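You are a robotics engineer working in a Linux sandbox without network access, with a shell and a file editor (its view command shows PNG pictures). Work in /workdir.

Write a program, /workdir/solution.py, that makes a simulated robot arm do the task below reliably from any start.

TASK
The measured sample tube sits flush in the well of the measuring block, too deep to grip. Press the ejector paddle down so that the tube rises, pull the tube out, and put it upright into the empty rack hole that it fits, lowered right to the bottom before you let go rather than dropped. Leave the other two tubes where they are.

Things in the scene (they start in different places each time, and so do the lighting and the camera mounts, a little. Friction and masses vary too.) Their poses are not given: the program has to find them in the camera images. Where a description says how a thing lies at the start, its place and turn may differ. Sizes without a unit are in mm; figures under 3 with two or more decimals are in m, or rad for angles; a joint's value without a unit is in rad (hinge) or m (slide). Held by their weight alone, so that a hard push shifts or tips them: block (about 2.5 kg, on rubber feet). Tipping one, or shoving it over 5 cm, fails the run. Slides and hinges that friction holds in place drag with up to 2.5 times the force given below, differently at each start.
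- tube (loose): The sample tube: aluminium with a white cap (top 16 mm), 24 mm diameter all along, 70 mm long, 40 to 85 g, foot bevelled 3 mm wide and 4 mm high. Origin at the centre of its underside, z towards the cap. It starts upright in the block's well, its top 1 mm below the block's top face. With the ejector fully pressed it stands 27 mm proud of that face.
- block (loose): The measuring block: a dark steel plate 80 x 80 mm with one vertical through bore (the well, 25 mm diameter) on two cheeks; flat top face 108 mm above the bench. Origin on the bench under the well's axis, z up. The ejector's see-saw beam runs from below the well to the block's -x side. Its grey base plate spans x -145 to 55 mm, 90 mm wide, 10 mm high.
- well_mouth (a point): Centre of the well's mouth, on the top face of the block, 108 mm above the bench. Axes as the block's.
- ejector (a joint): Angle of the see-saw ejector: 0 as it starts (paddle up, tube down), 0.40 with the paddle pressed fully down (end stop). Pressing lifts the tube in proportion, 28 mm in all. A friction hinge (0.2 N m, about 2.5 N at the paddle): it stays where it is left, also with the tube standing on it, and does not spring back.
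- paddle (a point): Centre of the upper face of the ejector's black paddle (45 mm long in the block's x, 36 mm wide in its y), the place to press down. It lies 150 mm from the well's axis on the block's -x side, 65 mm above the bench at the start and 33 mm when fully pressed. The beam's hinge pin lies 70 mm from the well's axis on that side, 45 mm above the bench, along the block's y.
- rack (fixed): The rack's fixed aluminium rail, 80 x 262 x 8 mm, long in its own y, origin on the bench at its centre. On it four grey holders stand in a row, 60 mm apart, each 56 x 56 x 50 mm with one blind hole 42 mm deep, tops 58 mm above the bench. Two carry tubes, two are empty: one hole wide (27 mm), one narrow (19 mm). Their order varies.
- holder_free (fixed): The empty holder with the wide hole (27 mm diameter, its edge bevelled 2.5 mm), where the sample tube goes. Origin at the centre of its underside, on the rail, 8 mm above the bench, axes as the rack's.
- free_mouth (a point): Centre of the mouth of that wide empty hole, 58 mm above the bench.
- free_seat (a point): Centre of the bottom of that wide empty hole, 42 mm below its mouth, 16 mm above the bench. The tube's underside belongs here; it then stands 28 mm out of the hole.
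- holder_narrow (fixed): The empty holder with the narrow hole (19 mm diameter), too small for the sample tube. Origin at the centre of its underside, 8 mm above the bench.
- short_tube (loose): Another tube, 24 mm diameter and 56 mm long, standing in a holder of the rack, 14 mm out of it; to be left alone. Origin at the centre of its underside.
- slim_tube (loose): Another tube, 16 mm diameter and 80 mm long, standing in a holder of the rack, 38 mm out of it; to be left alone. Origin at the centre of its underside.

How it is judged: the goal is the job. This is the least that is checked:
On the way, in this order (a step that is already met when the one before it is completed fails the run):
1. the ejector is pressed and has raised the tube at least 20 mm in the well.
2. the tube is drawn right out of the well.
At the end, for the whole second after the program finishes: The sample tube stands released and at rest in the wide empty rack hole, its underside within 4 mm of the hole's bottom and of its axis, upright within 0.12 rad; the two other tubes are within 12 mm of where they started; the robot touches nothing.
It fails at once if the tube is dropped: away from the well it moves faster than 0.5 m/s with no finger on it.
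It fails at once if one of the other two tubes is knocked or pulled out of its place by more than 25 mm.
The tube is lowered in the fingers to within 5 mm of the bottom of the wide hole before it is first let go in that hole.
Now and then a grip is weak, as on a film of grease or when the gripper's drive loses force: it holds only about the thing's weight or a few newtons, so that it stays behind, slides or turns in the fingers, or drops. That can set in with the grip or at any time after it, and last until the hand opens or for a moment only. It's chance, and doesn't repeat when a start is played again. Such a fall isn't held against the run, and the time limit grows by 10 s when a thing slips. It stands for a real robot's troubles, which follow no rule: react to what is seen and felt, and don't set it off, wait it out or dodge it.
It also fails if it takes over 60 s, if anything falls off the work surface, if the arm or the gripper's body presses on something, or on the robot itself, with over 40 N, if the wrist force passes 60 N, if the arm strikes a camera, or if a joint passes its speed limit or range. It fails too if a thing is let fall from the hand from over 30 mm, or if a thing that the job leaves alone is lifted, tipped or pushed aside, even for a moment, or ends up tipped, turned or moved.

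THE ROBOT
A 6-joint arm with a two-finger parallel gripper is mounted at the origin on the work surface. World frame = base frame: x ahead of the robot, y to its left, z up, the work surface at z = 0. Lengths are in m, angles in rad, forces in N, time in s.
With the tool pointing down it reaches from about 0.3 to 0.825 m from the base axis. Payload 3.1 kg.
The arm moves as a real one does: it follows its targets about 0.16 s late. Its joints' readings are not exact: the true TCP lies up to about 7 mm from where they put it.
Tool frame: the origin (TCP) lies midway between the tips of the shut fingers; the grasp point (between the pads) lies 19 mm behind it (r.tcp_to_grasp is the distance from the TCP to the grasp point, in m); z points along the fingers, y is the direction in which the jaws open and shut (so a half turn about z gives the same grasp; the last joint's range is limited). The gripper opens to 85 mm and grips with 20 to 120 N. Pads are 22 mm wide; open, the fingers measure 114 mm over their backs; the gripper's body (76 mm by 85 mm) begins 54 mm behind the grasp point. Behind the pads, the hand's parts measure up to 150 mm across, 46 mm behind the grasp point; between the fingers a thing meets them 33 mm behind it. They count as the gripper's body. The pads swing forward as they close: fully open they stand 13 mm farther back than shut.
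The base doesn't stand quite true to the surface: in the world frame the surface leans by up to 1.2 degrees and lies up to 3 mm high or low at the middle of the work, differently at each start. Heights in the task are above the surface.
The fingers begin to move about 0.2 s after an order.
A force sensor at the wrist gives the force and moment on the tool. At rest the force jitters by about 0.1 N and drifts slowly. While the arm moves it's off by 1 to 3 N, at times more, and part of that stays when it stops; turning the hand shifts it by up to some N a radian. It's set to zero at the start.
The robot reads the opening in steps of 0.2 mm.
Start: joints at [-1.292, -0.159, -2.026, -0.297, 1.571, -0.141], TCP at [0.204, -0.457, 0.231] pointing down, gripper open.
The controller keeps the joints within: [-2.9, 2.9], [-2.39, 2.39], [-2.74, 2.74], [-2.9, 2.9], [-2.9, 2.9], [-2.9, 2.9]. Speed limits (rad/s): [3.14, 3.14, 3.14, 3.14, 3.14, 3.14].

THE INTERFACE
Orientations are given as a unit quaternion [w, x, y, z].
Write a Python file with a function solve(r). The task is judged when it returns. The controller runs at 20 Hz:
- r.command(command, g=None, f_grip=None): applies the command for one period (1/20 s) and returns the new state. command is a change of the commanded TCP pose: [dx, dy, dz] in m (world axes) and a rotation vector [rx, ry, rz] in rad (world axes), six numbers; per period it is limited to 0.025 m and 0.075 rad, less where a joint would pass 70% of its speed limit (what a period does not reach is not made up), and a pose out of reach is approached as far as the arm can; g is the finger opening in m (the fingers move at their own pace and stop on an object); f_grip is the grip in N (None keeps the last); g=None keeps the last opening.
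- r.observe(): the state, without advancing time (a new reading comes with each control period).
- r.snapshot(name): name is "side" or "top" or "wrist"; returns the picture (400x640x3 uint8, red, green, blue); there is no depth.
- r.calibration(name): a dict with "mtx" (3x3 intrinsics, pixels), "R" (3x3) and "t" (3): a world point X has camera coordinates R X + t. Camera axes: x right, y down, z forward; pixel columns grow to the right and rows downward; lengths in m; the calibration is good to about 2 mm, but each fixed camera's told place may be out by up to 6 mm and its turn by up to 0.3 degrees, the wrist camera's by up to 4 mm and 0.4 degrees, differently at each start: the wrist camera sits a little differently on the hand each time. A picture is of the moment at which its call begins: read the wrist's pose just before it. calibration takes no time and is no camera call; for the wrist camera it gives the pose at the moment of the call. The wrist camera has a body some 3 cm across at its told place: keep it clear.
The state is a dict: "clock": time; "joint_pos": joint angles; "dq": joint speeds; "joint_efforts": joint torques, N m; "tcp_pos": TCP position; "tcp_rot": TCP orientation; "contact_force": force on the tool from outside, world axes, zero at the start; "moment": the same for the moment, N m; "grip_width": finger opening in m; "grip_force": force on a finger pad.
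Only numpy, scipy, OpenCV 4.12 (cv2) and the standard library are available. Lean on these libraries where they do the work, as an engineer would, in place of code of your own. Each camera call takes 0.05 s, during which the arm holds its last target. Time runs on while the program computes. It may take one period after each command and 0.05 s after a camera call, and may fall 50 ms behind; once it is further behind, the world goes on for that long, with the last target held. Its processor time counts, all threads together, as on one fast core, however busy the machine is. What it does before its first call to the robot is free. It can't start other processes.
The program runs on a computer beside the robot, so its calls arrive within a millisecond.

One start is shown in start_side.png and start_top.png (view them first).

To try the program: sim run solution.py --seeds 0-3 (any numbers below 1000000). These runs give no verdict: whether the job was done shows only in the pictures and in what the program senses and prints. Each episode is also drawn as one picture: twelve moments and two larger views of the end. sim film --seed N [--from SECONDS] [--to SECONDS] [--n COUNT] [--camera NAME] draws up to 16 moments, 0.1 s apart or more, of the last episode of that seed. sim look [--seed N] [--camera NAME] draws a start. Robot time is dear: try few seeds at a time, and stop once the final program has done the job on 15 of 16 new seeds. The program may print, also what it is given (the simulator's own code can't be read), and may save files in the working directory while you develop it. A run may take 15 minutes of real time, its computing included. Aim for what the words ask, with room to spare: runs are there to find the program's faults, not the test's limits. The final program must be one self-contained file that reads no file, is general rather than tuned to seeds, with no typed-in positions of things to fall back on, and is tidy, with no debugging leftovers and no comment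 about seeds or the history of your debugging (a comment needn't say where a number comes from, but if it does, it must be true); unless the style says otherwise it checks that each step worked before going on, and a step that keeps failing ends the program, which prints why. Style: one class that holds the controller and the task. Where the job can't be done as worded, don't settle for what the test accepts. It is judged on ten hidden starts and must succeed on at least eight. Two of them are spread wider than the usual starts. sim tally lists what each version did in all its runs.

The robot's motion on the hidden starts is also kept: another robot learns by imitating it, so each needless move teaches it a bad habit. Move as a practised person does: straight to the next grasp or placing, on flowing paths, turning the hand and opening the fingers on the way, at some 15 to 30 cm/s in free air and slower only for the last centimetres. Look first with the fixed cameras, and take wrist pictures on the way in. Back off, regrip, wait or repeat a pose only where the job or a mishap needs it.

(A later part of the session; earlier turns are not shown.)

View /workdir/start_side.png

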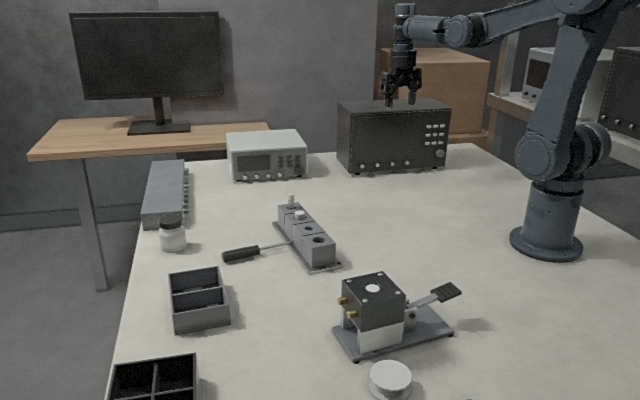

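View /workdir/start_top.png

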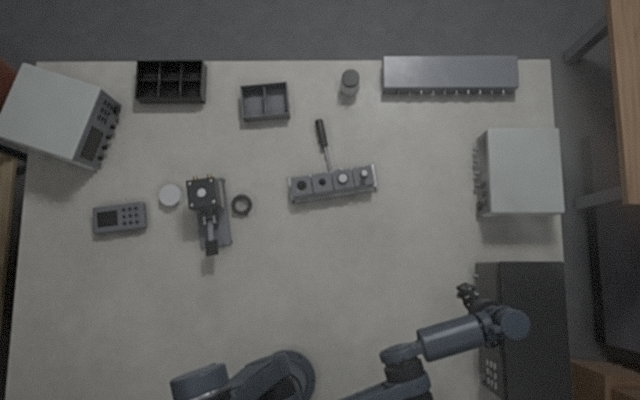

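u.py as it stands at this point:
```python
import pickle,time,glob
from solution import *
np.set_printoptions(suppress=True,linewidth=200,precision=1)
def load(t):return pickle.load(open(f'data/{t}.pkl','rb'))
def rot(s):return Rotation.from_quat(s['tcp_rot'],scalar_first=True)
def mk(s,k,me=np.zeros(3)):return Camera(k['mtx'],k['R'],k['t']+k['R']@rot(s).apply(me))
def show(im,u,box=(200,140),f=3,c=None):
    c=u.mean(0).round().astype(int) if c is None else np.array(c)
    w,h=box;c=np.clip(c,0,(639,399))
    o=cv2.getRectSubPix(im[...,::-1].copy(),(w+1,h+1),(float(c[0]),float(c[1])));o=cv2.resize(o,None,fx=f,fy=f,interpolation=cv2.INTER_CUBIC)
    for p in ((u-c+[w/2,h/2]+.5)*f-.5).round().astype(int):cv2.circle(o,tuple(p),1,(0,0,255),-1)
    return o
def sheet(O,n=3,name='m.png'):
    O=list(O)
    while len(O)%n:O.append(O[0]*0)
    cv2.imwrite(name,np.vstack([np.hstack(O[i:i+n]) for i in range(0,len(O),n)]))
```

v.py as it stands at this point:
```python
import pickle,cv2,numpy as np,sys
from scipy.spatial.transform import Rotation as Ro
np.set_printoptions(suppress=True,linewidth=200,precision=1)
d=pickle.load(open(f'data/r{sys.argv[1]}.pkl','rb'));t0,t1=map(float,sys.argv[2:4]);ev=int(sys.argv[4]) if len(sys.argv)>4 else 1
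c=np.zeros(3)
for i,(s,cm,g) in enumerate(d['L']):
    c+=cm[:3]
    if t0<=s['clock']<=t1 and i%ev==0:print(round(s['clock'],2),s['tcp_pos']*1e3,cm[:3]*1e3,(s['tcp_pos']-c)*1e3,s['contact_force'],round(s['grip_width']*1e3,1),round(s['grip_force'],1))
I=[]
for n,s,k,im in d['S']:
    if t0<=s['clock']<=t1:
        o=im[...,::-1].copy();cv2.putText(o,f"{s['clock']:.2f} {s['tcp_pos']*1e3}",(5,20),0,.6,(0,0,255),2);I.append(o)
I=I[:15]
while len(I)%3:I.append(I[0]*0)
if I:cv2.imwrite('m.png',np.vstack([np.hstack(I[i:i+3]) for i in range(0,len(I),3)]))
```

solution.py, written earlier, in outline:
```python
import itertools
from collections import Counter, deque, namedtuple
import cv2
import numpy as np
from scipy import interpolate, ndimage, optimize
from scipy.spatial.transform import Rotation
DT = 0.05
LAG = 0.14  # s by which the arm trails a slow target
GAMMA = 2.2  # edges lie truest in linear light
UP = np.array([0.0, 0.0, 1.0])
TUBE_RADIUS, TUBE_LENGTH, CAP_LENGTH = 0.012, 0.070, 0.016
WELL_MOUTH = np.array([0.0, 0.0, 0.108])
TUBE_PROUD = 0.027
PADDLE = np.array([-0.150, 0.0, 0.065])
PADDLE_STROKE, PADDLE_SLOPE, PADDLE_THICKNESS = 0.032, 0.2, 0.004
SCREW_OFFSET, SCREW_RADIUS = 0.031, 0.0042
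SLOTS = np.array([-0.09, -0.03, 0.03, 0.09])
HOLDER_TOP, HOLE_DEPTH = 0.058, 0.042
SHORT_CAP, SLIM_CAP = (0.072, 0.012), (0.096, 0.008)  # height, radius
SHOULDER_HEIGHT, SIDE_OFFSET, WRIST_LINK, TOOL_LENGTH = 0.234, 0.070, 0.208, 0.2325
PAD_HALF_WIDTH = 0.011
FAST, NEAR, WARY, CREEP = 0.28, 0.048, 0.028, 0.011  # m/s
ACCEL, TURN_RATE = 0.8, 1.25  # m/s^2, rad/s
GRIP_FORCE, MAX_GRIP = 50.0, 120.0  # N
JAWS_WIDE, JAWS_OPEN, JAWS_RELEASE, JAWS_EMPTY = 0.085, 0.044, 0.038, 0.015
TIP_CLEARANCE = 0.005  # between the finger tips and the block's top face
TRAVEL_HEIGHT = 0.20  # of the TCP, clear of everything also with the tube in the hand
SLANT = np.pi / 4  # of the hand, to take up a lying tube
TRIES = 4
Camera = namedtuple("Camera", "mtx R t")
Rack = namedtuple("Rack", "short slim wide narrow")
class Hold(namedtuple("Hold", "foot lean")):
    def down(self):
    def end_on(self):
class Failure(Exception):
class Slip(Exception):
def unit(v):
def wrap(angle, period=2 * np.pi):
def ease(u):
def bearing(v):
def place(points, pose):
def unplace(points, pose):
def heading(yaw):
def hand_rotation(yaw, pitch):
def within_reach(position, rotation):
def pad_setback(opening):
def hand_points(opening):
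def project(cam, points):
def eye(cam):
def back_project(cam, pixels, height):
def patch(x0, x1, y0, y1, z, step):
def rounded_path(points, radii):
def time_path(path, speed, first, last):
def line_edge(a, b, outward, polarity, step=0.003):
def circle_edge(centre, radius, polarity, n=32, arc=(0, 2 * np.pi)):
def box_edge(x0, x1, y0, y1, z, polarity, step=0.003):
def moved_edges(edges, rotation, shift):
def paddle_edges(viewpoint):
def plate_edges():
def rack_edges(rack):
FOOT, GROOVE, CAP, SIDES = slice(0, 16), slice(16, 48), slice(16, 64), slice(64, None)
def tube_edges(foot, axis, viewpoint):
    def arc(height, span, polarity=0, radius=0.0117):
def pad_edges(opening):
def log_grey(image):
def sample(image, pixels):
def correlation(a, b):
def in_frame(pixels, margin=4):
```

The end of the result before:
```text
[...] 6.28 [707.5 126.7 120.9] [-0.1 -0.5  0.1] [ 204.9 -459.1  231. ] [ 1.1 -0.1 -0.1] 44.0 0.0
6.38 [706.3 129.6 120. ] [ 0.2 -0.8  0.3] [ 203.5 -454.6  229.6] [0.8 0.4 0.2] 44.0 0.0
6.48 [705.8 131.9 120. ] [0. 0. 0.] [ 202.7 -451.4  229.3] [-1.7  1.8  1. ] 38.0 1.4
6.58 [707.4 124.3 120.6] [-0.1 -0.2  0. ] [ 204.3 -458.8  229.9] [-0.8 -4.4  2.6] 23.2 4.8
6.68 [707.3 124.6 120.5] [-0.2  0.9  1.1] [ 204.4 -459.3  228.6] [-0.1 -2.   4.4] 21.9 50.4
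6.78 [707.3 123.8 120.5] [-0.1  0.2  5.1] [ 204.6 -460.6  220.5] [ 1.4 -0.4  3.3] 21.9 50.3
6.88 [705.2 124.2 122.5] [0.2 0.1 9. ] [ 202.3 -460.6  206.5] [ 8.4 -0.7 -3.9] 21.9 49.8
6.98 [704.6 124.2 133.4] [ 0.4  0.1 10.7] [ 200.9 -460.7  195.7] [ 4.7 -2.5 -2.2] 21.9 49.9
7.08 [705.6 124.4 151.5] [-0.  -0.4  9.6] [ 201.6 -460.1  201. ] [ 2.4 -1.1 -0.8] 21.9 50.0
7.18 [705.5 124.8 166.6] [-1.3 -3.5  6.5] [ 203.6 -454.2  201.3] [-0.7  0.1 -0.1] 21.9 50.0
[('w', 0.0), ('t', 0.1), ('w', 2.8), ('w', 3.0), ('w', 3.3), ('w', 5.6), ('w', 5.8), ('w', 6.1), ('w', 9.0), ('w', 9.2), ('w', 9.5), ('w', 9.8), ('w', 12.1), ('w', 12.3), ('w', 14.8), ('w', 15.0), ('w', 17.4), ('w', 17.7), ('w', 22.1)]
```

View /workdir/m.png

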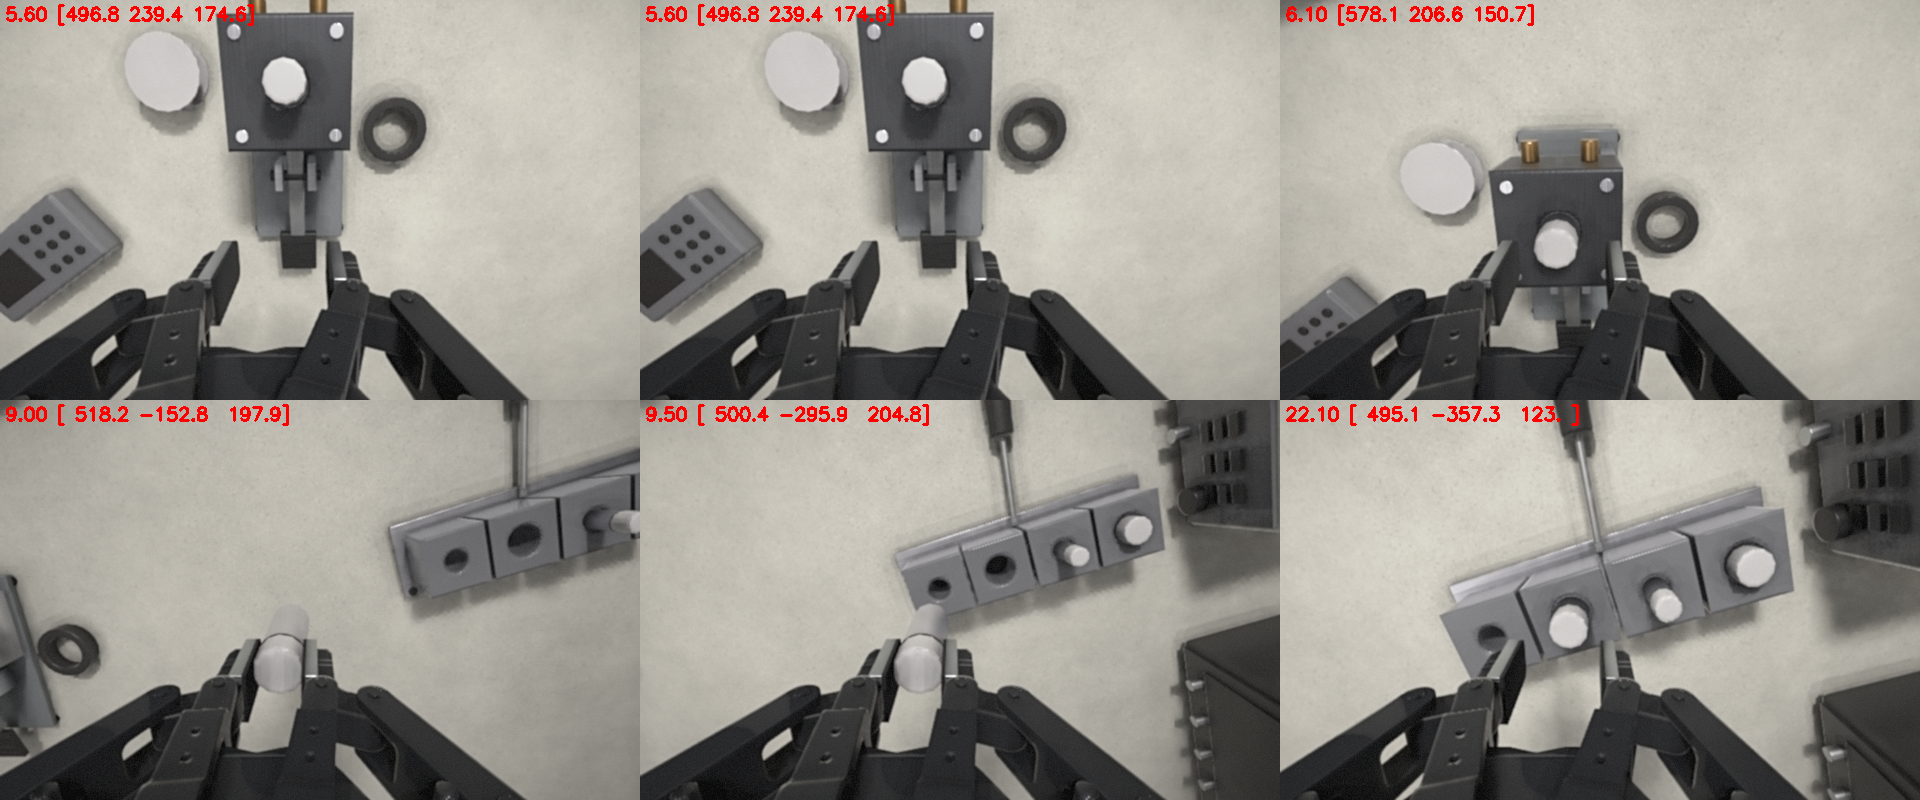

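```bash
cd /workdir && ls -t data | head -12; cat > rp.py <<'E'
from u import *
import solution as S,sys
class Rep:
    def __init__(s,d):s.L=list(d['L']);s.S=list(d['S']);s.st=s.S[0][1]
    def observe(s):return s.S[0][1] if s.S and s.S[0][1]['clock']<=s.st['clock']+.06 else s.st
    def calibration(s,n):
        if s.S and s.S[0][0]==n and s.S[0][1]['clock']<=s.st['clock']+.06:return s.S[0][2]
        k=s.k0;R=rot(s.st).as_matrix();Rc=k.R@R.T
        return dict(mtx=k.mtx,R=Rc,t=k.t-Rc@s.st['tcp_pos'])
    def snapshot(s,n):
        o=s.S.pop(0);assert o[0]==n;s.st=dict(s.st,clock=o[1]['clock']+.05);return o[3]
    def command(s,c,g=None,f=None):
        s.st=s.L.pop(0)[0];return s.st
def replay(tag):
    d=load(tag);r=Rep(d);st,k=d['S'][0][1:3]
    r.k0=Camera(k['mtx'],k['R']@rot(st).as_matrix(),k['R']@st['tcp_pos']+k['t'])
    T=S.TubeTransfer(r);log=[];f=T.step
    def step(*a,**k):
        f(*a,**k);log.append(np.r_[T.state['clock'],T.target,T.position,T.drift+T.nudge,T.force,T.state['grip_width'],T.block])
    T.step=step
    try:T.run()
    except Exception as e:print('end',repr(e))
    return T,np.array(log),d
if __name__=='__main__':
    import matplotlib;matplotlib.use('Agg');import matplotlib.pyplot as p
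    tags=sys.argv[1:];fig,A=p.subplots(len(tags),2,figsize=(18,3.5*len(tags)))
    for t,a in zip(tags,A):
        T,L,d=replay(t);w=T.well();e=unit(w*[1,1,0]);n=np.cross(UP,e)
        i=np.argmax((L[:,0]>5.5)&(L[:,13]<.024)&(L[:,13]>.02)&(L[:,3]<.13)&(np.linalg.norm(L[:,1:3]-w[:2],axis=1)<.01));m=abs(L[:,0]-L[i,0]+.3)<1.2
        for ax,v in zip(a,(e,n)):
            ax.plot(L[m,0],(L[m,1:4]-w)@v*1e3,'.-',label='target');ax.plot(L[m,0],(L[m,4:7]-w)@v*1e3,'.-',label='pos');ax.plot(L[m,0],L[m,7:10]@v*1e3,label='trim');ax.plot(L[m,0],L[m,10:13]@v,label='F');ax.plot(L[m,0],(L[m,6]-w[2])*100,'k',label='z cm');ax.set_ylim(-15,15);ax.grid();ax.set_title(t)
        a[0].legend()
    p.tight_layout();p.savefig('m.png',dpi=80)
E
python3 rp.py r896124 r784393 r825884 r807893
```

```text
r896124.pkl
r784393.pkl
r845742.pkl
r816889.pkl
r797553.pkl
r825884.pkl
r807893.pkl
r869614.pkl
r872696.pkl
r809934.pkl
r866473.pkl
r865961.pkl
Traceback (most recent call last):
  File "/workdir/rp.py", line 25, in <module>
    import matplotlib;matplotlib.use('Agg');import matplotlib.pyplot as p
    ^^^^^^^^^^^^^^^^^
ModuleNotFoundError: No module named 'matplotlib'
```

```bash
cd /workdir && python3 - <<'E'
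s=open('rp.py').read()
s=s[:s.index("if __name__")]+'''
def plot(t,ys,title,lim=15,size=(900,300)):
    W,H=size;im=np.full((H,W,3),255,np.uint8)
    for g in range(-lim,lim+1,5):cv2.line(im,(0,int(H/2-g*H/2/lim)),(W,int(H/2-g*H/2/lim)),(200,200,200) if g else (90,90,90))
    for g in np.arange(np.ceil(t[0]*2)/2,t[-1],.5):
        x=int((g-t[0])/np.ptp(t)*W);cv2.line(im,(x,0),(x,H),(200,200,200));cv2.putText(im,'%.1f'%g,(x,H-4),0,.4,(0,0,0))
    for y,c in zip(ys,[(255,0,0),(0,0,255),(0,160,0),(200,0,200),(0,0,0),(0,200,200)]):
        cv2.polylines(im,[np.c_[(t-t[0])/np.ptp(t)*W,np.clip(H/2-y*H/2/lim,-9999,9999)].astype(np.int32)],False,c,2,cv2.LINE_AA)
    cv2.putText(im,title,(5,15),0,.5,(0,0,0));return im
if __name__=='__main__':
    O=[]
    for t in sys.argv[2:]:
        T,L,d=replay(t);w=T.well() if sys.argv[1]=='w' else T.hole();e=unit(w*[1,1,0]);n=np.cross(UP,e)
        i=np.argmax((L[:,0]>5.5)&(L[:,13]<.024)&(L[:,13]>.02)&(L[:,3]<.13)&(np.linalg.norm(L[:,1:3]-w[:2],axis=1)<.01));m=abs(L[:,0]-L[i,0]+.3)<1.2
        for nm,v in (('radial',e),('tangential',n)):
            O.append(plot(L[m,0],[(L[m,1:4]-w)@v*1e3,(L[m,4:7]-w)@v*1e3,L[m,7:10]@v*1e3,L[m,10:13]@v,(L[m,6]-w[2])*100],t+nm+' blue target, red pos, green trim, magenta F, black z cm'))
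    sheet(O,2)
'''
open('rp.py','w').write(s)
E
python3 rp.py w r896124 r784393 r825884 r807893
```

View /workdir/m.png

```text
the tube is not seen at the bottom of the hole at 9.5 s
end IndexError('pop from empty list')
end IndexError('pop from empty list')
end IndexError('pop from empty list')
end IndexError('pop from empty list')
```

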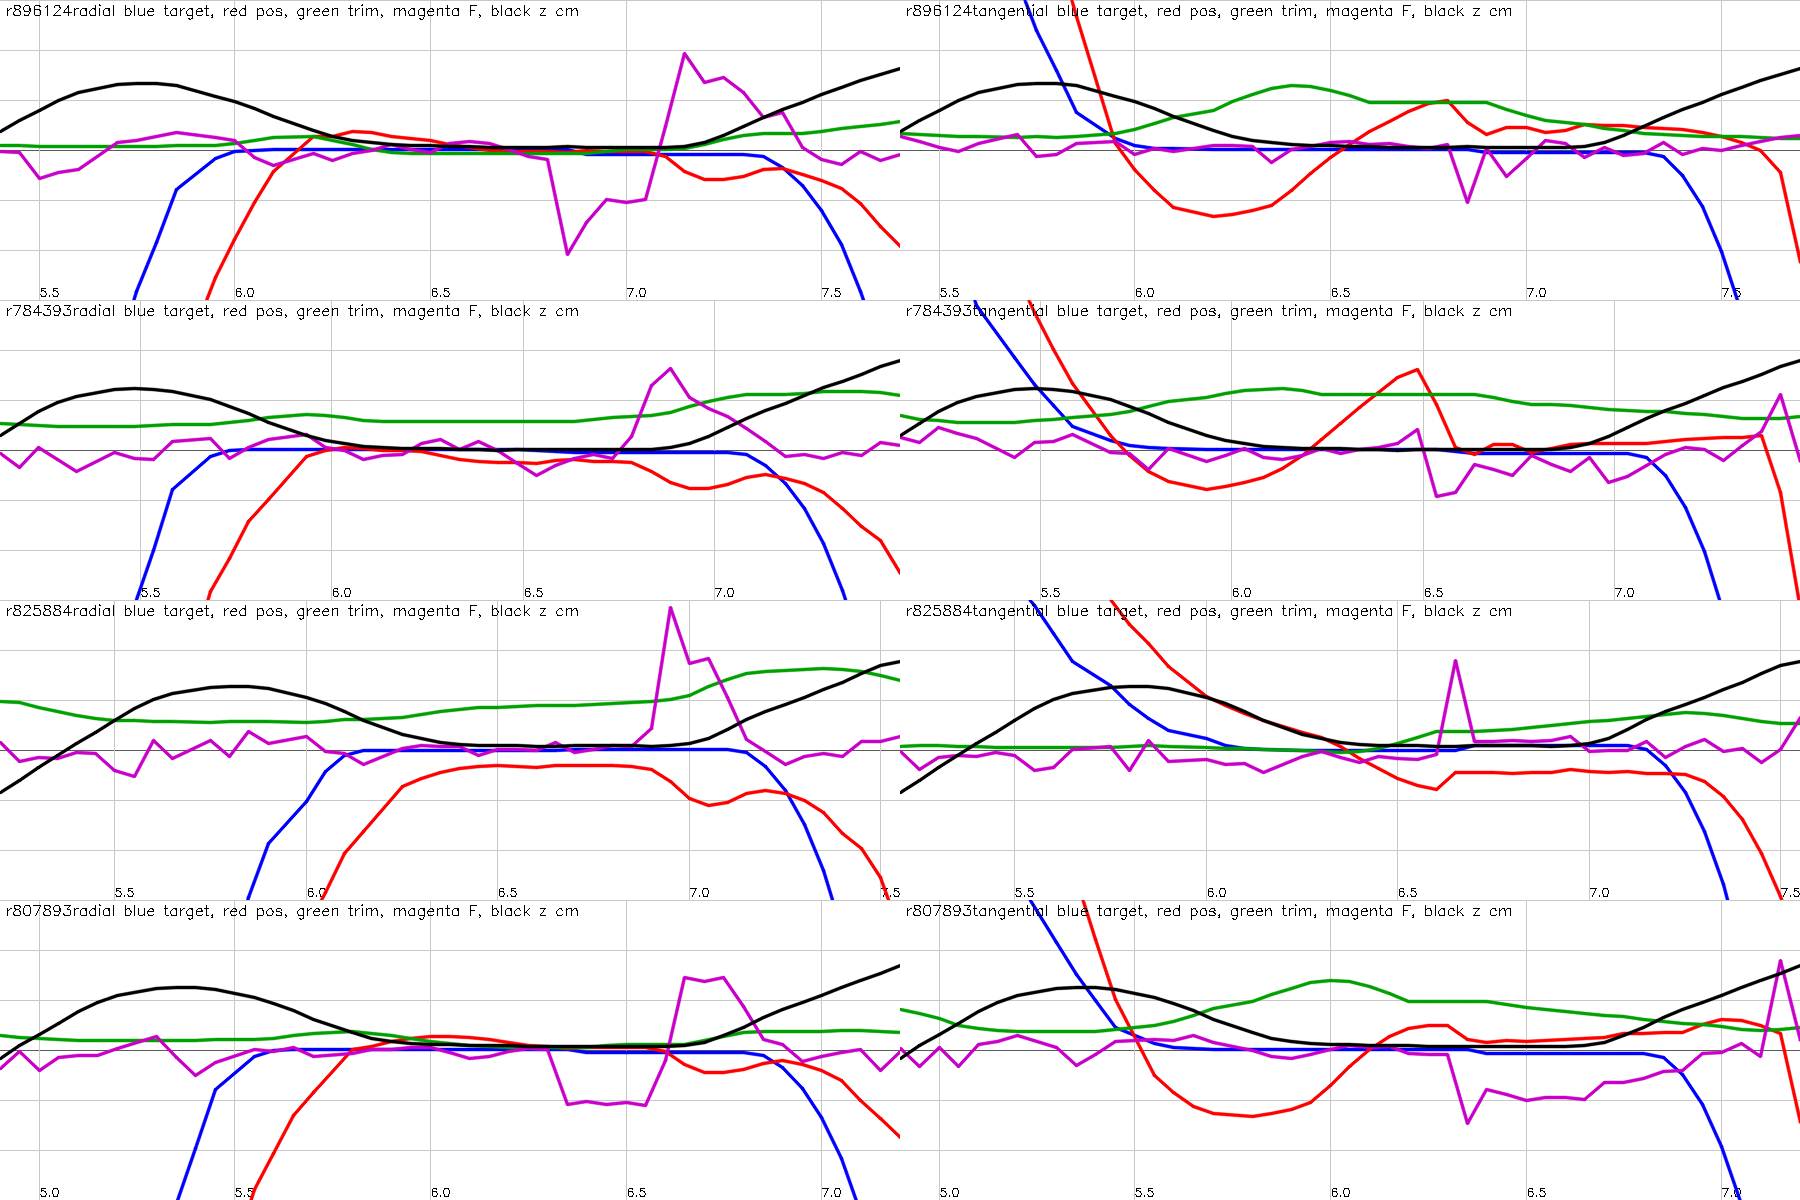

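```bash
cd /workdir && cat > t20.py <<'E'
from u import *
import sys
O=[]
for tag in sys.argv[1:]:
    d=load(tag);S=d['S'];n,s,k,im=S[0]
    def tf(s,c):return c._replace(R=c.R@rot(s).as_matrix(),t=c.R@s['tcp_pos']+c.t)
    g=log_grey(im);cam=tf(s,mk(s,k));pads=pad_edges(s['grip_width'])
    st=search_shift(g,cam,pads,np.zeros(4),.01,(-.003,.003));me,sh=fit_edges(g,cam,pads,st,(.01,.01,.01,.005),reaches=(8,5,3,2));me=me[:3]
    g=log_grey(S[1][3]);c=Camera(S[1][2]['mtx'],S[1][2]['R'],S[1][2]['t']);b,_=find_block(g,c,find_caps(g,c))
    print(tag,'mount',me*1e3,round(sh,2),'top',b*1e3);done=0
    for n,s,k,im in S[2:]:
        if n!='wrist':continue
        g=log_grey(im);cam=mk(s,k,me)
        if s['grip_width']>.03 and np.linalg.norm((s['tcp_pos']-b[:3])[:2])<.12 and s['clock']<7:
            st=search_shift(g,cam,plate_edges(),b,.022,(-.012,-.004,.004,.012));p,sh=fit_edges(g,cam,plate_edges(),st,(.01,.01,.004,.03))
            top=place(WELL_MOUTH+(0,0,.027),p);E=circle_edge((0,0,0),.011,-1,32)
            q,s2=fit_edges(g,cam,E,np.r_[top,0],(.005,.005,1e-5,1e-5))
            print('  plate %.2f'%s['clock'],p*1e3,round(sh,2),'proud',cap_height(g,cam,place(WELL_MOUTH,p)),'cap off',(q[:3]-top)*1e3)
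        if .02<s['grip_width']<.024 and done<2:
            done+=1;c=tf(s,cam);E=tube_edges(np.zeros(3),-UP,eye(c)-(0,0,.049))
            def T(p,x):return Rotation.from_euler('y',x[3]).apply(p+(0,0,.056))+x[:3]-(0,0,.056)
            for zs in(1e-5,.01):
                q,sh=fit_edges(g,c,E,np.array([0,0,.049,0]),(.005,.003,zs,.05),T,reaches=(8,5,3,2))
                print('  held %.2f'%s['clock'],q*1e3,round(sh,2),'foot',T(np.zeros((1,3)),q)*1e3)
            if done==1:O.append(show(im,project(c,T(E[:,:3],q)),(100,130),4))
    for s,c,g in d['L']:
        if s['grip_force']>40:print('  grip at',s['tcp_pos']*1e3);break
sheet(O,4)
E
python3 t20.py r896124 r784393 r825884 r807893 r797553
```

View /workdir/m.png

```text
r896124 mount [ 1.3 -2.9  1.2] 0.87 top [ 568.3  211.3    0.  -311.6]
  plate 5.60 [ 577.9  213.3    9.3 -307.3] 0.72 proud 0.0312 cap off [ 1.2 -1.1  0. ]
  plate 5.85 [ 578.1  212.8    9.1 -306.2] 0.73 proud 0.023500000000000004 cap off [ 1.1 -1.1  0. ]
  plate 6.10 [ 575.4  214.5    4.5 -303.6] 0.53 proud 0.024499999999999997 cap off [ 1.3 -1.6  0. ]
  held 9.00 [ 1.8  0.3 49.  60.6] 0.56 foot [[ 5.2  0.3 48.9]]
  held 9.00 [ 2.4  0.4 47.7 18.6] 0.59 foot [[ 3.4  0.4 47.7]]
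  held 9.25 [ 1.6  0.2 49.   5.2] 0.65 foot [[ 1.9  0.2 49. ]]
  held 9.25 [ 2.5  0.4 47.5 -6. ] 0.7 foot [[ 2.1  0.4 47.5]]
  grip at [577.5 214.2 119.9]
r784393 mount [-2.7 -1.6  2.3] 0.97 top [ 710.2  118.7    0.  -151.6]
  plate 5.33 [ 708.5  124.9   12.1 -140.4] 0.77 proud 0.034 cap off [ 1.3 -0.1  0. ]
  plate 5.58 [ 708.5  124.2   11.9 -138.6] 0.78 proud 0.026500000000000003 cap off [ 0.4 -0.5  0. ]
  plate 5.83 [ 704.6  126.7    5.3 -138.2] 0.56 proud 0.027 cap off [ 0.5 -1.1  0. ]
  held 8.98 [-1.2  0.2 49.   1.3] 0.57 foot [[-1.1  0.2 49. ]]
  held 8.98 [  1.6   0.4  43.9 -17.1] 0.73 foot [[ 0.6  0.4 43.9]]
  held 9.23 [-1.1  0.2 49.   4.3] 0.51 foot [[-0.9  0.2 49. ]]
  held 9.23 [  1.6   0.4  43.7 -17. ] 0.68 foot [[ 0.7  0.4 43.7]]
  grip at [707.6 123.6 120.4]
r825884 mount [-0.3 -0.2  3.7] 0.99 top [616.2 308.    0.  269.6]
  plate 5.65 [625.2 321.    3.2 260.3] 0.51 proud 0.040499999999999994 cap off [1.  1.8 0. ]
  plate 5.90 [627.  320.9   1.3 259.9] 0.54 proud 0.033999999999999996 cap off [1.1 1.4 0. ]
  plate 6.15 [623.1 319.9  -1.2 257.8] 0.45 proud 0.0275 cap off [2.4 2.1 0. ]
  held 8.85 [-4.1  0.4 49.  -6. ] 0.68 foot [[-4.4  0.4 49. ]]
  held 8.85 [ -2.4   0.5  46.1 -20.8] 0.75 foot [[-3.6  0.5 46. ]]
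  held 9.10 [-4.   0.4 49.  -0.6] 0.65 foot [[-4.1  0.4 49. ]]
  held 9.10 [ -2.3   0.4  45.9 -17.6] 0.74 foot [[-3.2  0.4 45.9]]
  grip at [626.3 320.5 112.8]
r807893 mount [ 0.7 -0.6 -0.1] 0.87 top [ 680.9   66.4    0.  -321.9]
  plate 5.20 [ 680.8   66.6    7.2 -316.4] 0.68 proud 0.031999999999999994 cap off [0.4 0.  0. ]
  plate 5.45 [ 680.6   66.3    5.7 -317.7] 0.72 proud 0.028 cap off [0.6 0.5 0. ]
  plate 5.70 [ 680.3   66.3    5.3 -318. ] 0.57 proud 0.028499999999999998 cap off [0.2 0.1 0. ]
  held 8.20 [-1.2  0.4 49.   8.1] 0.66 foot [[-0.7  0.4 49. ]]
  held 8.20 [-0.1  0.5 47.2 -0.4] 0.68 foot [[-0.1  0.5 47.2]]
  held 8.45 [-1.1  0.3 49.   7.6] 0.77 foot [[-0.7  0.3 49. ]]
  held 8.45 [-0.2  0.4 47.2  0.2] 0.75 foot [[-0.1  0.4 47.2]]
  grip at [680.8  67.1 117.5]
r797553 mount [-3.8  0.4  0.2] 0.97 top [574.4 282.4   0.  -14.4]
  plate 5.59 [582.  281.4   5.6 -29.7] 0.74 proud 0.03400000000000001 cap off [0.6 0.2 0. ]
  plate 5.84 [581.9 281.    4.6 -28.8] 0.76 proud 0.027500000000000004 cap off [0.7 0.6 0. ]
  plate 6.09 [582.  280.6   4.4 -26.4] 0.6 proud 0.0275 cap off [0.3 0.6 0. ]
  held 11.24 [-0.1  0.5 49.  10.9] 0.74 foot [[ 0.6  0.5 49. ]]
  held 11.24 [-0.9  0.5 50.6 17.7] 0.8 foot [[ 0.1  0.5 50.6]]
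  held 11.49 [-0.1  0.6 49.  12.1] 0.73 foot [[ 0.6  0.6 49. ]]
  held 11.49 [-1.   0.5 50.8 18.5] 0.79 foot [[ 0.   0.5 50.8]]
  grip at [582.4 281.1 116.5]
```

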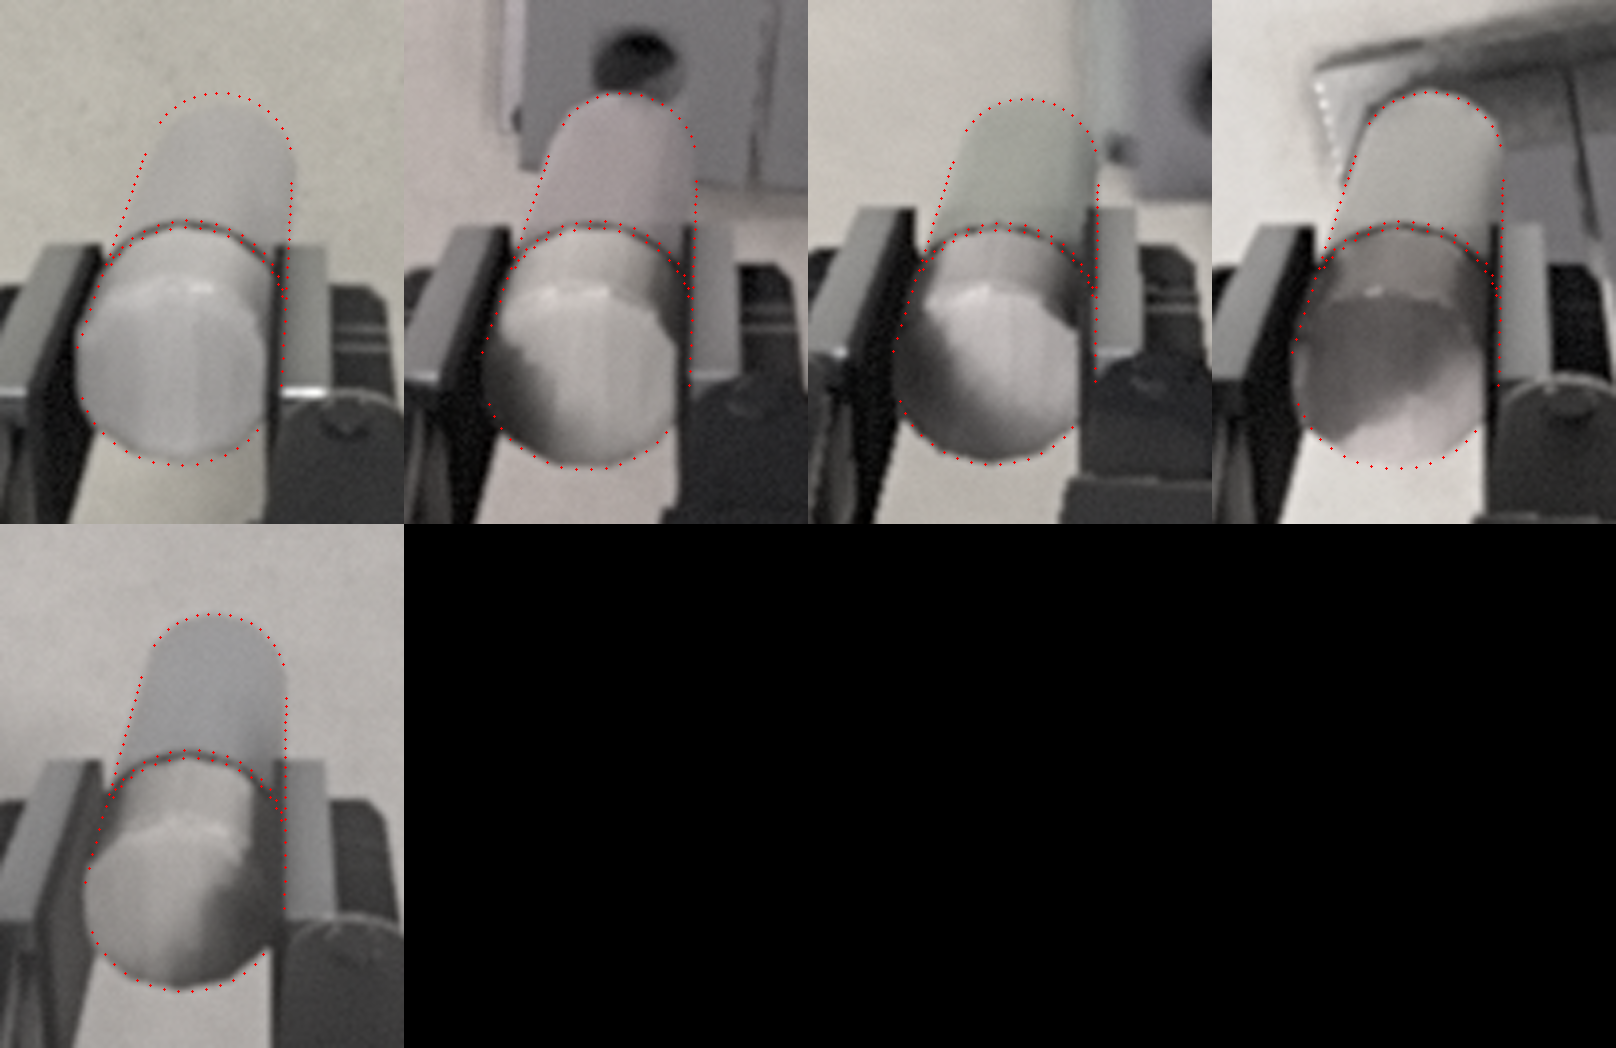

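```bash
cd /workdir && cat > t21.py <<'E'
from u import *
import sys
O=[]
for tag in sys.argv[1:]:
    d=load(tag);S=d['S'];n,s,k,im=S[0]
    def tf(s,c):return c._replace(R=c.R@rot(s).as_matrix(),t=c.R@s['tcp_pos']+c.t)
    g=log_grey(im);cam=tf(s,mk(s,k));pads=pad_edges(s['grip_width'])
    st=search_shift(g,cam,pads,np.zeros(4),.01,(-.003,.003));me,sh=fit_edges(g,cam,pads,st,(.01,.01,.01,.005),reaches=(8,5,3,2));me=me[:3]
    g=log_grey(S[1][3]);c=Camera(S[1][2]['mtx'],S[1][2]['R'],S[1][2]['t']);b,_=find_block(g,c,find_caps(g,c));p=None
    zmin=min(s['tcp_pos'][2] for s,_,_ in d['L'] if s['clock']<5.2);print(tag,'felt z',zmin*1e3-33)
    for n,s,k,im in S[2:]:
        if n!='wrist':continue
        g=log_grey(im);cam=mk(s,k,me)
        if s['grip_width']>.03 and np.linalg.norm((s['tcp_pos']-b[:3])[:2])<.12 and s['clock']<7:
            st=search_shift(g,cam,plate_edges(),b,.022,(-.012,-.004,.004,.012)) if p is None else p
            p,sh=fit_edges(g,cam,plate_edges(),st,(.01,.01,.004,.03));print(p*1e3,sh)
            O.append(show(im,project(cam,place(plate_edges()[:,:3],p)),(190,190),3))
sheet(O,3)
E
python3 t21.py r896124 r784393 r825884
```

View /workdir/m.png

```text
r896124 felt z 9.359766956446144
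[ 577.9  213.3    9.3 -307.3] 0.7243589743589743
[ 578.1  212.8    9.1 -306.2] 0.7307692307692307
[ 577.2  212.9    7.8 -308.1] 0.5
r784393 felt z 10.196016069471113
[ 708.5  124.9   12.1 -140.4] 0.7692307692307693
[ 708.5  124.2   11.9 -138.7] 0.782051282051282
[ 705.8  124.2   11.7 -139. ] 0.5256410256410257
r825884 felt z 0.6862131682275887
[625.2 321.    3.2 260.3] 0.5128205128205128
[625.1 320.5   0.7 257.6] 0.5897435897435898
[624.8 320.3  -1.  258.7] 0.6089743589743589
```

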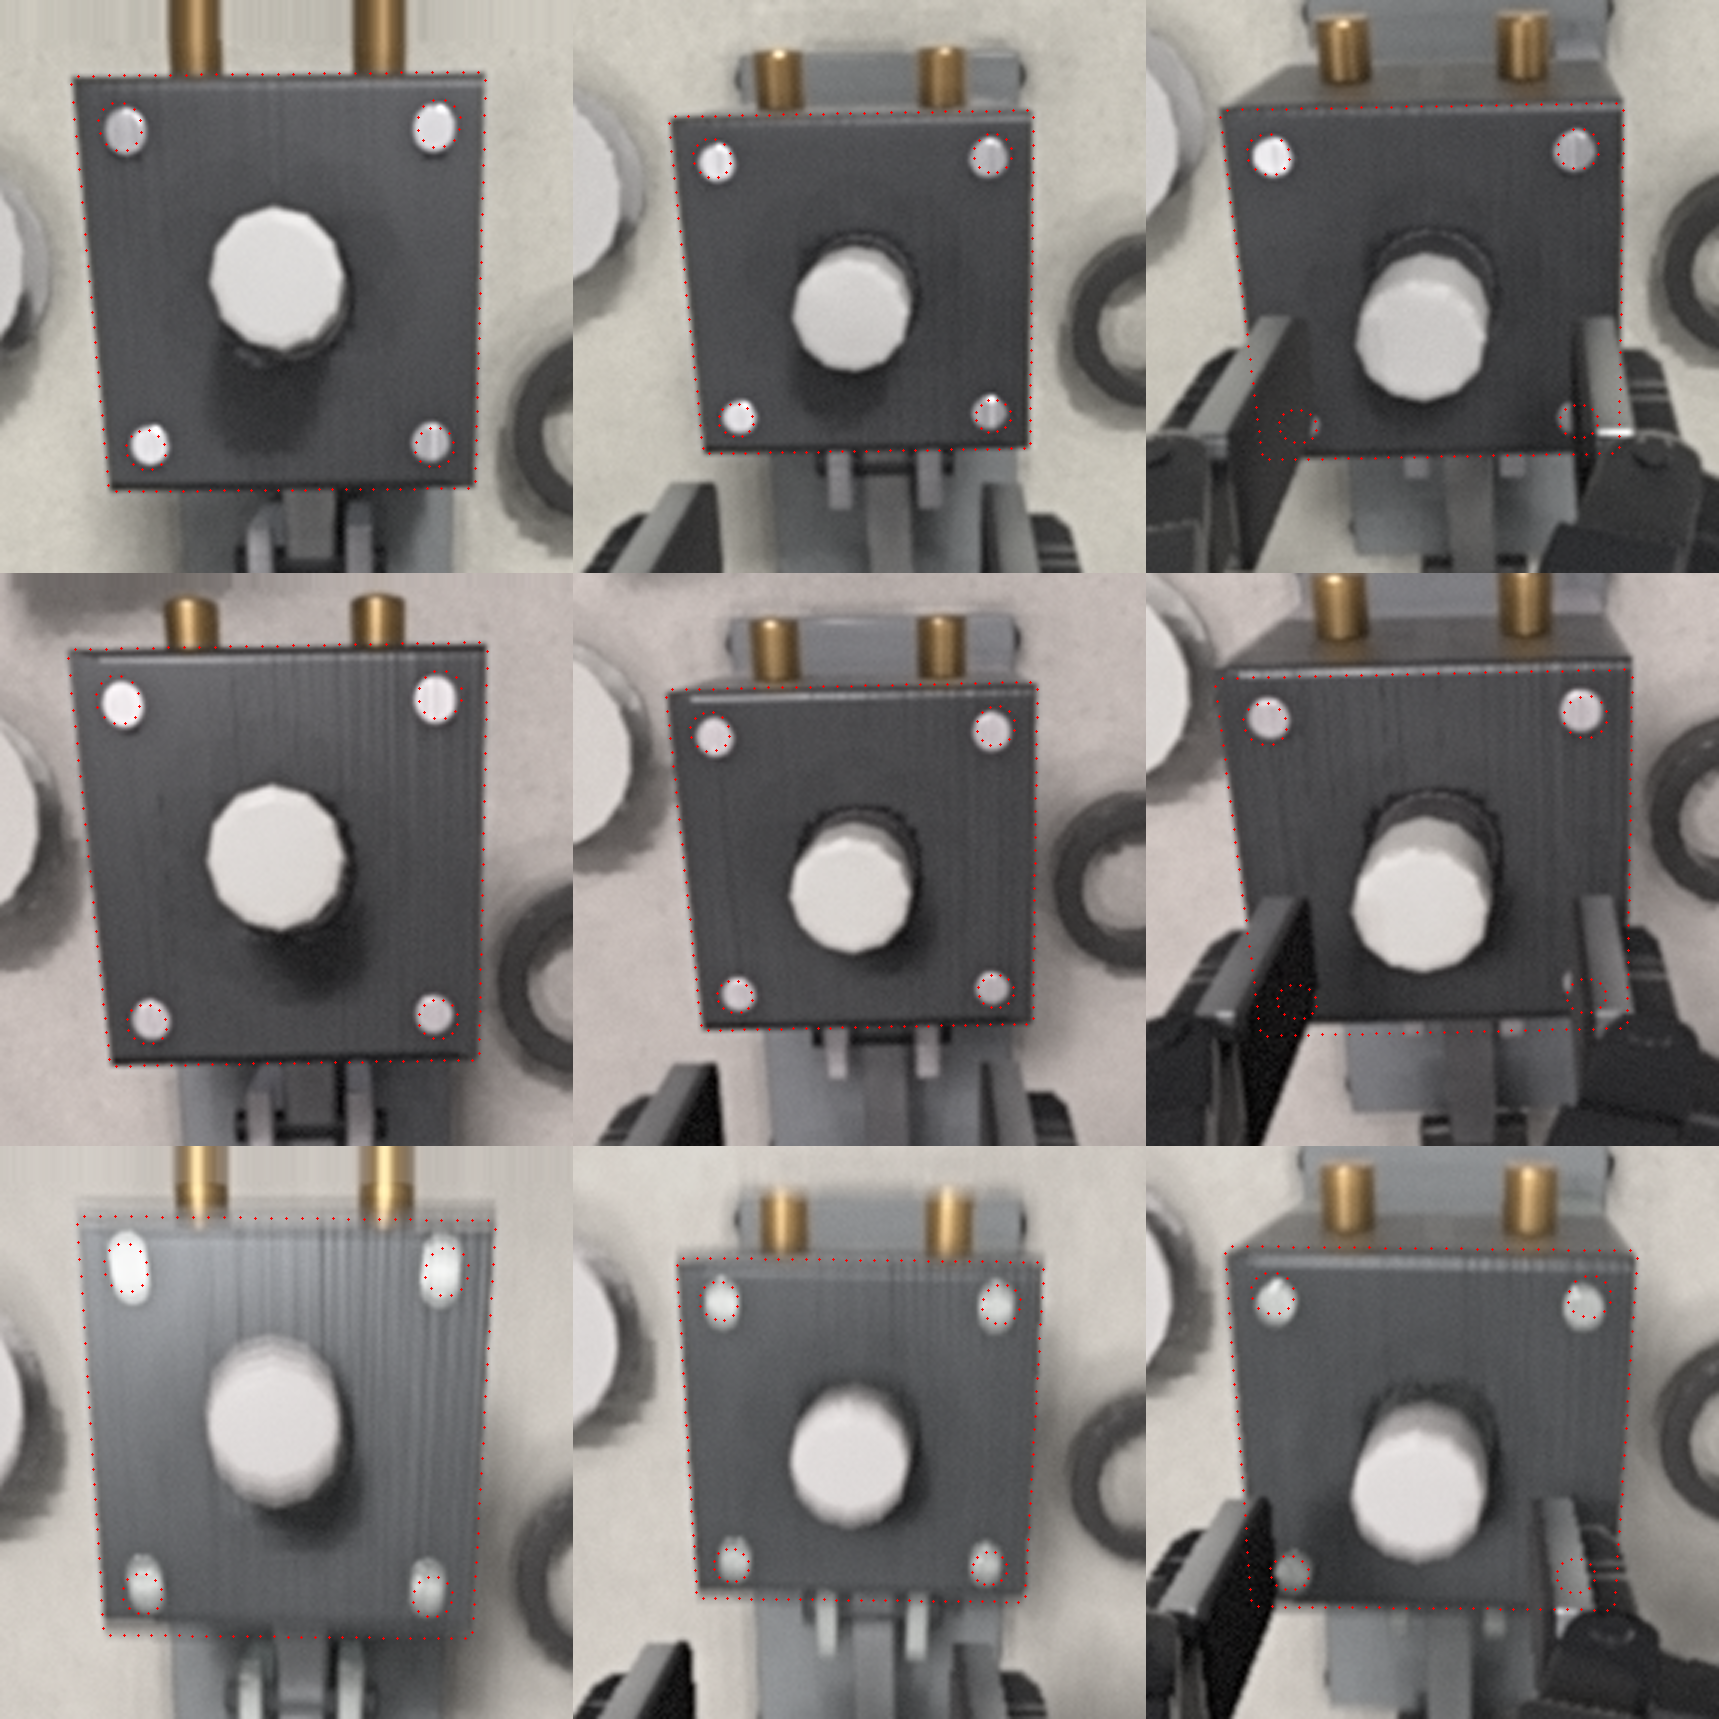

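```bash
cd /workdir && python3 v.py 896124 9.9 11.15 | cut -c1-130; python3 v.py 896124 13.2 13.9; python3 v.py 896124 16.0 16.5
cat > t22.py <<'E'
from u import *
from scipy import signal
tags='r896124 r784393 r825884 r807893 r797553 r845742 r816889'.split()
def series(tag):
    d=load(tag);L=d['L'];p0=d['S'][0][1]['tcp_pos'];T=np.array([l[0]['clock'] for l in L]);C=p0+np.cumsum([l[1][:3] for l in L],0);P=np.array([l[0]['tcp_pos'] for l in L])
    t=np.arange(0,min(T[-1],11),.01);c=C[np.clip(np.searchsorted(T-.05,t+1e-6)-1,0,None)];c[t<T[0]-.05]=p0
    m=T<t[-1];return t,np.arctan2(c[:,1],c[:,0]),T[m],np.arctan2(P[m,1],P[m,0]),np.hypot(P[m,0],P[m,1]),np.array([l[0]['contact_force'] for l in L])[m],np.array([l[0]['joint_pos'][0] for l in L])[m]
D=[series(t) for t in tags]
def sim(x,t,c):
    lag,w,z,k,tau=x;u=np.interp(t-lag,t,c)-c[0]
    b,a=signal.bilinear([k*2*z*w,w*w],np.polymul([1,2*z*w,w*w],[abs(tau),1]),100)
    return signal.lfilter(b,a,u)+c[0]
for tag,(t,c,T,q,r,F,j) in zip(tags,D):
    res=lambda x:(np.interp(T,t,sim(x,t,c))-q)*r*1e3
    o=optimize.least_squares(res,[.1,6,.4,.8,.03]);print(tag,np.round(o.x,3).tolist(),o.fun.std().round(2),'pure lag',min((res([l,60,1,1,.03]).std().round(2),round(l,2)) for l in np.arange(.05,.25,.01)))
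E
python3 t22.py
```

```text
9.9 [ 498.7 -359.8  166.5] [-0.3 -0.1 -5.3] [ 201.8 -457.6  258.6] [ 0.1  0.6 -1.1] 21.7 49.6
9.95 [ 498.9 -361.5  159. ] [-0.4  0.1 -3.2] [ 202.4 -459.4  254.2] [-0.4  1.4 -0.7] 21.7 49.6
10.0 [ 498.4 -362.   151.3] [-0.3  0.5 -1.4] [ 202.1 -460.4  248. ] [ 0.4 -1.1 -3.3] 21.7 49.6
10.05 [ 498.  -362.2  145.7] [ 0.  -0.  -1.4] [ 201.7 -460.6  243.9] [-1.1 -0.2 -2.4] 21.7 49.6
10.1 [ 498.3 -362.   142.1] [ 0.   0.7 -1.5] [ 202.  -461.1  241.8] [ 0.1  0.4 -0.5] 21.7 49.6
10.15 [ 498.5 -361.7  139.3] [-0.1  0.5 -1.7] [ 202.3 -461.3  240.6] [-1.   0.8 -1. ] 21.7 49.6
10.2 [ 498.3 -361.5  136.7] [-0.1  0.3 -1.7] [ 202.2 -461.4  239.8] [-1.3  0.7 -1.5] 21.7 49.6
10.25 [ 498.3 -360.9  134.3] [-0.   0.2 -1.6] [ 202.1 -461.1  239. ] [-0.6  0.9 -1.6] 21.7 49.6
10.3 [ 498.1 -360.5  132.1] [ 0.   0.1 -1.5] [ 201.9 -460.7  238.2] [-1.   0.4 -0.9] 21.7 49.6
10.35 [ 498.3 -359.8  129.9] [ 0.1 -0.  -1.3] [ 202.1 -459.9  237.4] [-0.7 -0.  -1.1] 21.7 49.6
10.4 [ 498.6 -359.   127.9] [-0.  -0.2 -1.3] [ 202.4 -459.   236.7] [-0.5  0.  -1.1] 21.7 49.6
10.45 [ 498.9 -358.5  126.2] [-0.1 -0.3 -1.2] [ 202.7 -458.2  236.1] [-0.6  0.4 -1.5] 21.7 49.6
10.5 [ 499.1 -358.   124.6] [-0.1 -0.3 -1.2] [ 203.1 -457.5  235.8] [ 0.  -0.8 -1.1] 21.7 49.6
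10.55 [ 499.3 -357.8  123.1] [-0.2 -0.3 -1.3] [ 203.4 -457.   235.6] [-0.7 -0.7 -0.8] 21.7 49.6
10.6 [ 499.4 -357.7  121.7] [-0.2 -0.2 -1.3] [ 203.7 -456.7  235.5] [-0.5 -0.3 -0.4] 21.7 49.6
10.65 [ 499.5 -357.7  120.4] [-0.1 -0.2 -1.3] [ 203.9 -456.5  235.5] [-1.6 -0.9 -0.8] 21.7 49.6
10.7 [ 499.5 -357.7  119. ] [-0.  -0.  -1.4] [ 203.9 -456.5  235.5] [-1.  -0.6 -1.2] 21.7 49.6
10.75 [ 499.5 -357.7  117.7] [-0.1 -0.1 -1.4] [ 204.1 -456.3  235.6] [-0.8  0.4 -1. ] 21.7 49.6
10.8 [ 499.5 -357.7  116.3] [-0.1 -0.1 -1.4] [ 204.2 -456.3  235.6] [-0.7  0.7 -2.1] 21.7 49.6
10.85 [ 499.7 -357.8  115.2] [-0.1 -0.1 -1.4] [ 204.4 -456.3  235.9] [-1.3  1.3  3.8] 21.7 50.1
10.9 [ 500.3 -358.4  115.3] [ 0.   0.  -1.4] [ 205.1 -456.8  237.3] [-1.2  1.3  6.6] 21.7 50.3
10.95 [ 500.9 -358.9  115.3] [ 0.   0.  -1.4] [ 205.7 -457.4  238.7] [-2.1  1.3 10.9] 21.7 50.8
11.0 [ 501.6 -359.5  115.3] [ 0.   0.  -1.4] [ 206.3 -457.9  240.1] [-2.5  2.2 14.7] 21.7 51.1
11.05 [ 502.2 -360.   115.2] [0.  0.  5.9] [ 206.9 -458.4  234.1] [-3.2  3.  18.4] 21.7 51.5
11.1 [ 502.3 -360.1  115.2] [-0.8  0.5 -0.1] [ 207.8 -459.1  234.3] [-3.   2.6 17.5] 21.7 51.5
11.15 [ 502.4 -360.1  115.2] [-0.6  0.4  2.1] [ 208.4 -459.5  232.1] [-2.9  2.5 18. ] 21.7 51.5
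13.2 [ 498.  -359.   124.3] [ 0.   0.  -1.4] [ 203.5 -456.9  235.6] [-0.5 -0.  -1.1] 21.7 49.5
13.25 [ 498.  -359.   122.9] [ 0.   0.  -1.4] [ 203.5 -457.   235.6] [ 0.2  0.2 -1. ] 21.7 49.5
13.3 [ 498.  -359.   121.5] [ 0.   0.  -1.4] [ 203.5 -457.   235.6] [-0.4  0.6 -0.8] 21.7 49.5
13.35 [ 498.  -359.   120.1] [ 0.   0.  -1.4] [ 203.5 -457.   235.5] [-0.1  0.3 -1.6] 21.7 49.5
13.4 [ 498.  -359.1  118.7] [ 0.   0.  -1.4] [ 203.5 -457.   235.5] [-0.1 -0.2 -1.5] 21.7 49.5
13.45 [ 498.  -359.   117.3] [ 0.   0.  -1.4] [ 203.5 -457.   235.5] [-0.8 -0.3 -1. ] 21.7 49.5
13.5 [ 498.  -359.1  115.9] [ 0.   0.  -1.4] [ 203.5 -457.1  235.5] [-0.5 -0.2 -1.5] 21.7 49.5
13.55 [ 498.  -359.1  114.5] [ 0.   0.  -1.4] [ 203.4 -457.1  235.5] [-1.3  0.5 -0.1] 21.7 49.6
13.6 [ 498.  -359.1  113.3] [ 0.   0.  -1.4] [ 203.5 -457.1  235.7] [-2.6  1.9  3.5] 21.7 49.9
13.65 [ 498.3 -359.2  112.7] [-0.   0.  -1.4] [ 203.8 -457.3  236.5] [-4.9  4.2  8.1] 21.7 50.4
13.7 [ 498.7 -359.3  112.2] [-0.2  0.2 -1.4] [ 204.4 -457.6  237.4] [-6.9  6.  12.9] 21.7 50.8
13.75 [ 499.2 -359.4  111.8] [-0.3  0.3 -1.4] [ 205.3 -458.   238.4] [-8.3  7.4 15.6] 21.7 51.1
13.8 [ 498.7 -358.8  109.5] [0.  0.  5.9] [ 204.7 -457.4  230.2] [-5.7  2.6  3.6] 21.7 49.7
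13.85 [ 496.8 -357.6  105.5] [-0.2 -0.   0.6] [ 203.  -456.2  225.5] [-0.9  0.9 -4.2] 21.7 49.5
13.9 [ 497.1 -358.4  107. ] [ 0.3 -0.3  3.3] [ 203.  -456.7  223.8] [-2.8  1.8 -0.2] 21.7 49.3
16.0 [ 502.2 -359.7  121.5] [-0.  -0.  -1.4] [ 204.1 -456.2  235.6] [ 0.2 -0.1 -0.8] 21.7 49.5
16.05 [ 502.2 -359.7  120.1] [-0.  -0.  -1.4] [ 204.1 -456.1  235.6] [-0.8  0.7 -0.4] 21.7 49.5
16.1 [ 502.2 -359.7  118.7] [-0.  -0.  -1.4] [ 204.1 -456.1  235.5] [-0.4  0.2 -1.5] 21.7 49.5
16.15 [ 502.2 -359.7  117.3] [-0.  -0.  -1.4] [ 204.2 -456.1  235.5] [-0.6 -0.2 -2.1] 21.7 49.5
16.2 [ 502.2 -359.7  115.9] [-0.  -0.  -1.4] [ 204.2 -456.1  235.5] [ 0.  -0.2 -1.7] 21.7 49.5
16.25 [ 502.7 -360.1  115.6] [-0.  -0.  -1.4] [ 204.7 -456.5  236.6] [-0.9  0.1  2.8] 21.7 49.8
16.3 [ 503.4 -360.5  115.5] [ 0.   0.  -1.4] [ 205.4 -456.9  237.9] [-1.8  1.2  8.9] 21.7 50.5
16.35 [ 504.  -361.1  115.4] [ 0.   0.  -1.4] [ 206.  -457.5  239.2] [-2.3  2.4 12.3] 21.7 50.9
16.4 [ 504.6 -361.6  115.4] [-0.   0.  -1.4] [ 206.6 -458.   240.6] [-2.9  2.6 16.1] 21.7 51.2
16.45 [ 505.2 -362.1  115.3] [0.  0.  5.9] [ 207.3 -458.5  234.6] [-3.4  3.  20. ] 21.7 51.6
16.5 [ 505.4 -362.2  115.3] [-0.8  0.6 -0.2] [ 208.2 -459.2  234.8] [-3.4  2.7 19. ] 21.7 51.6
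r896124 [0.088, 6.428, 1.051, 0.805, 0.029] 2.18 pure lag (np.float64(2.55), np.float64(0.15))
r784393 [0.11, 7.405, 1.495, 0.932, 0.047] 2.31 pure lag (np.float64(2.68), np.float64(0.16))
r825884 [0.041, 9.199, 0.623, 4.602, 0.633] 2.37 pure lag (np.float64(2.45), np.float64(0.15))
r807893 [0.119, 6.815, 1.445, 0.918, 0.036] 3.01 pure lag (np.float64(3.3), np.float64(0.16))
r797553 [0.079, 10.881, 0.518, 2.493, 0.252] 1.41 pure lag (np.float64(1.47), np.float64(0.16))
r845742 [0.06, 10.651, 0.488, 1.961, 0.22] 2.04 pure lag (np.float64(2.01), np.float64(0.16))
r816889 [0.108, 6.859, 0.906, 0.688, 0.0] 2.5 pure lag (np.float64(2.58), np.float64(0.16))
```

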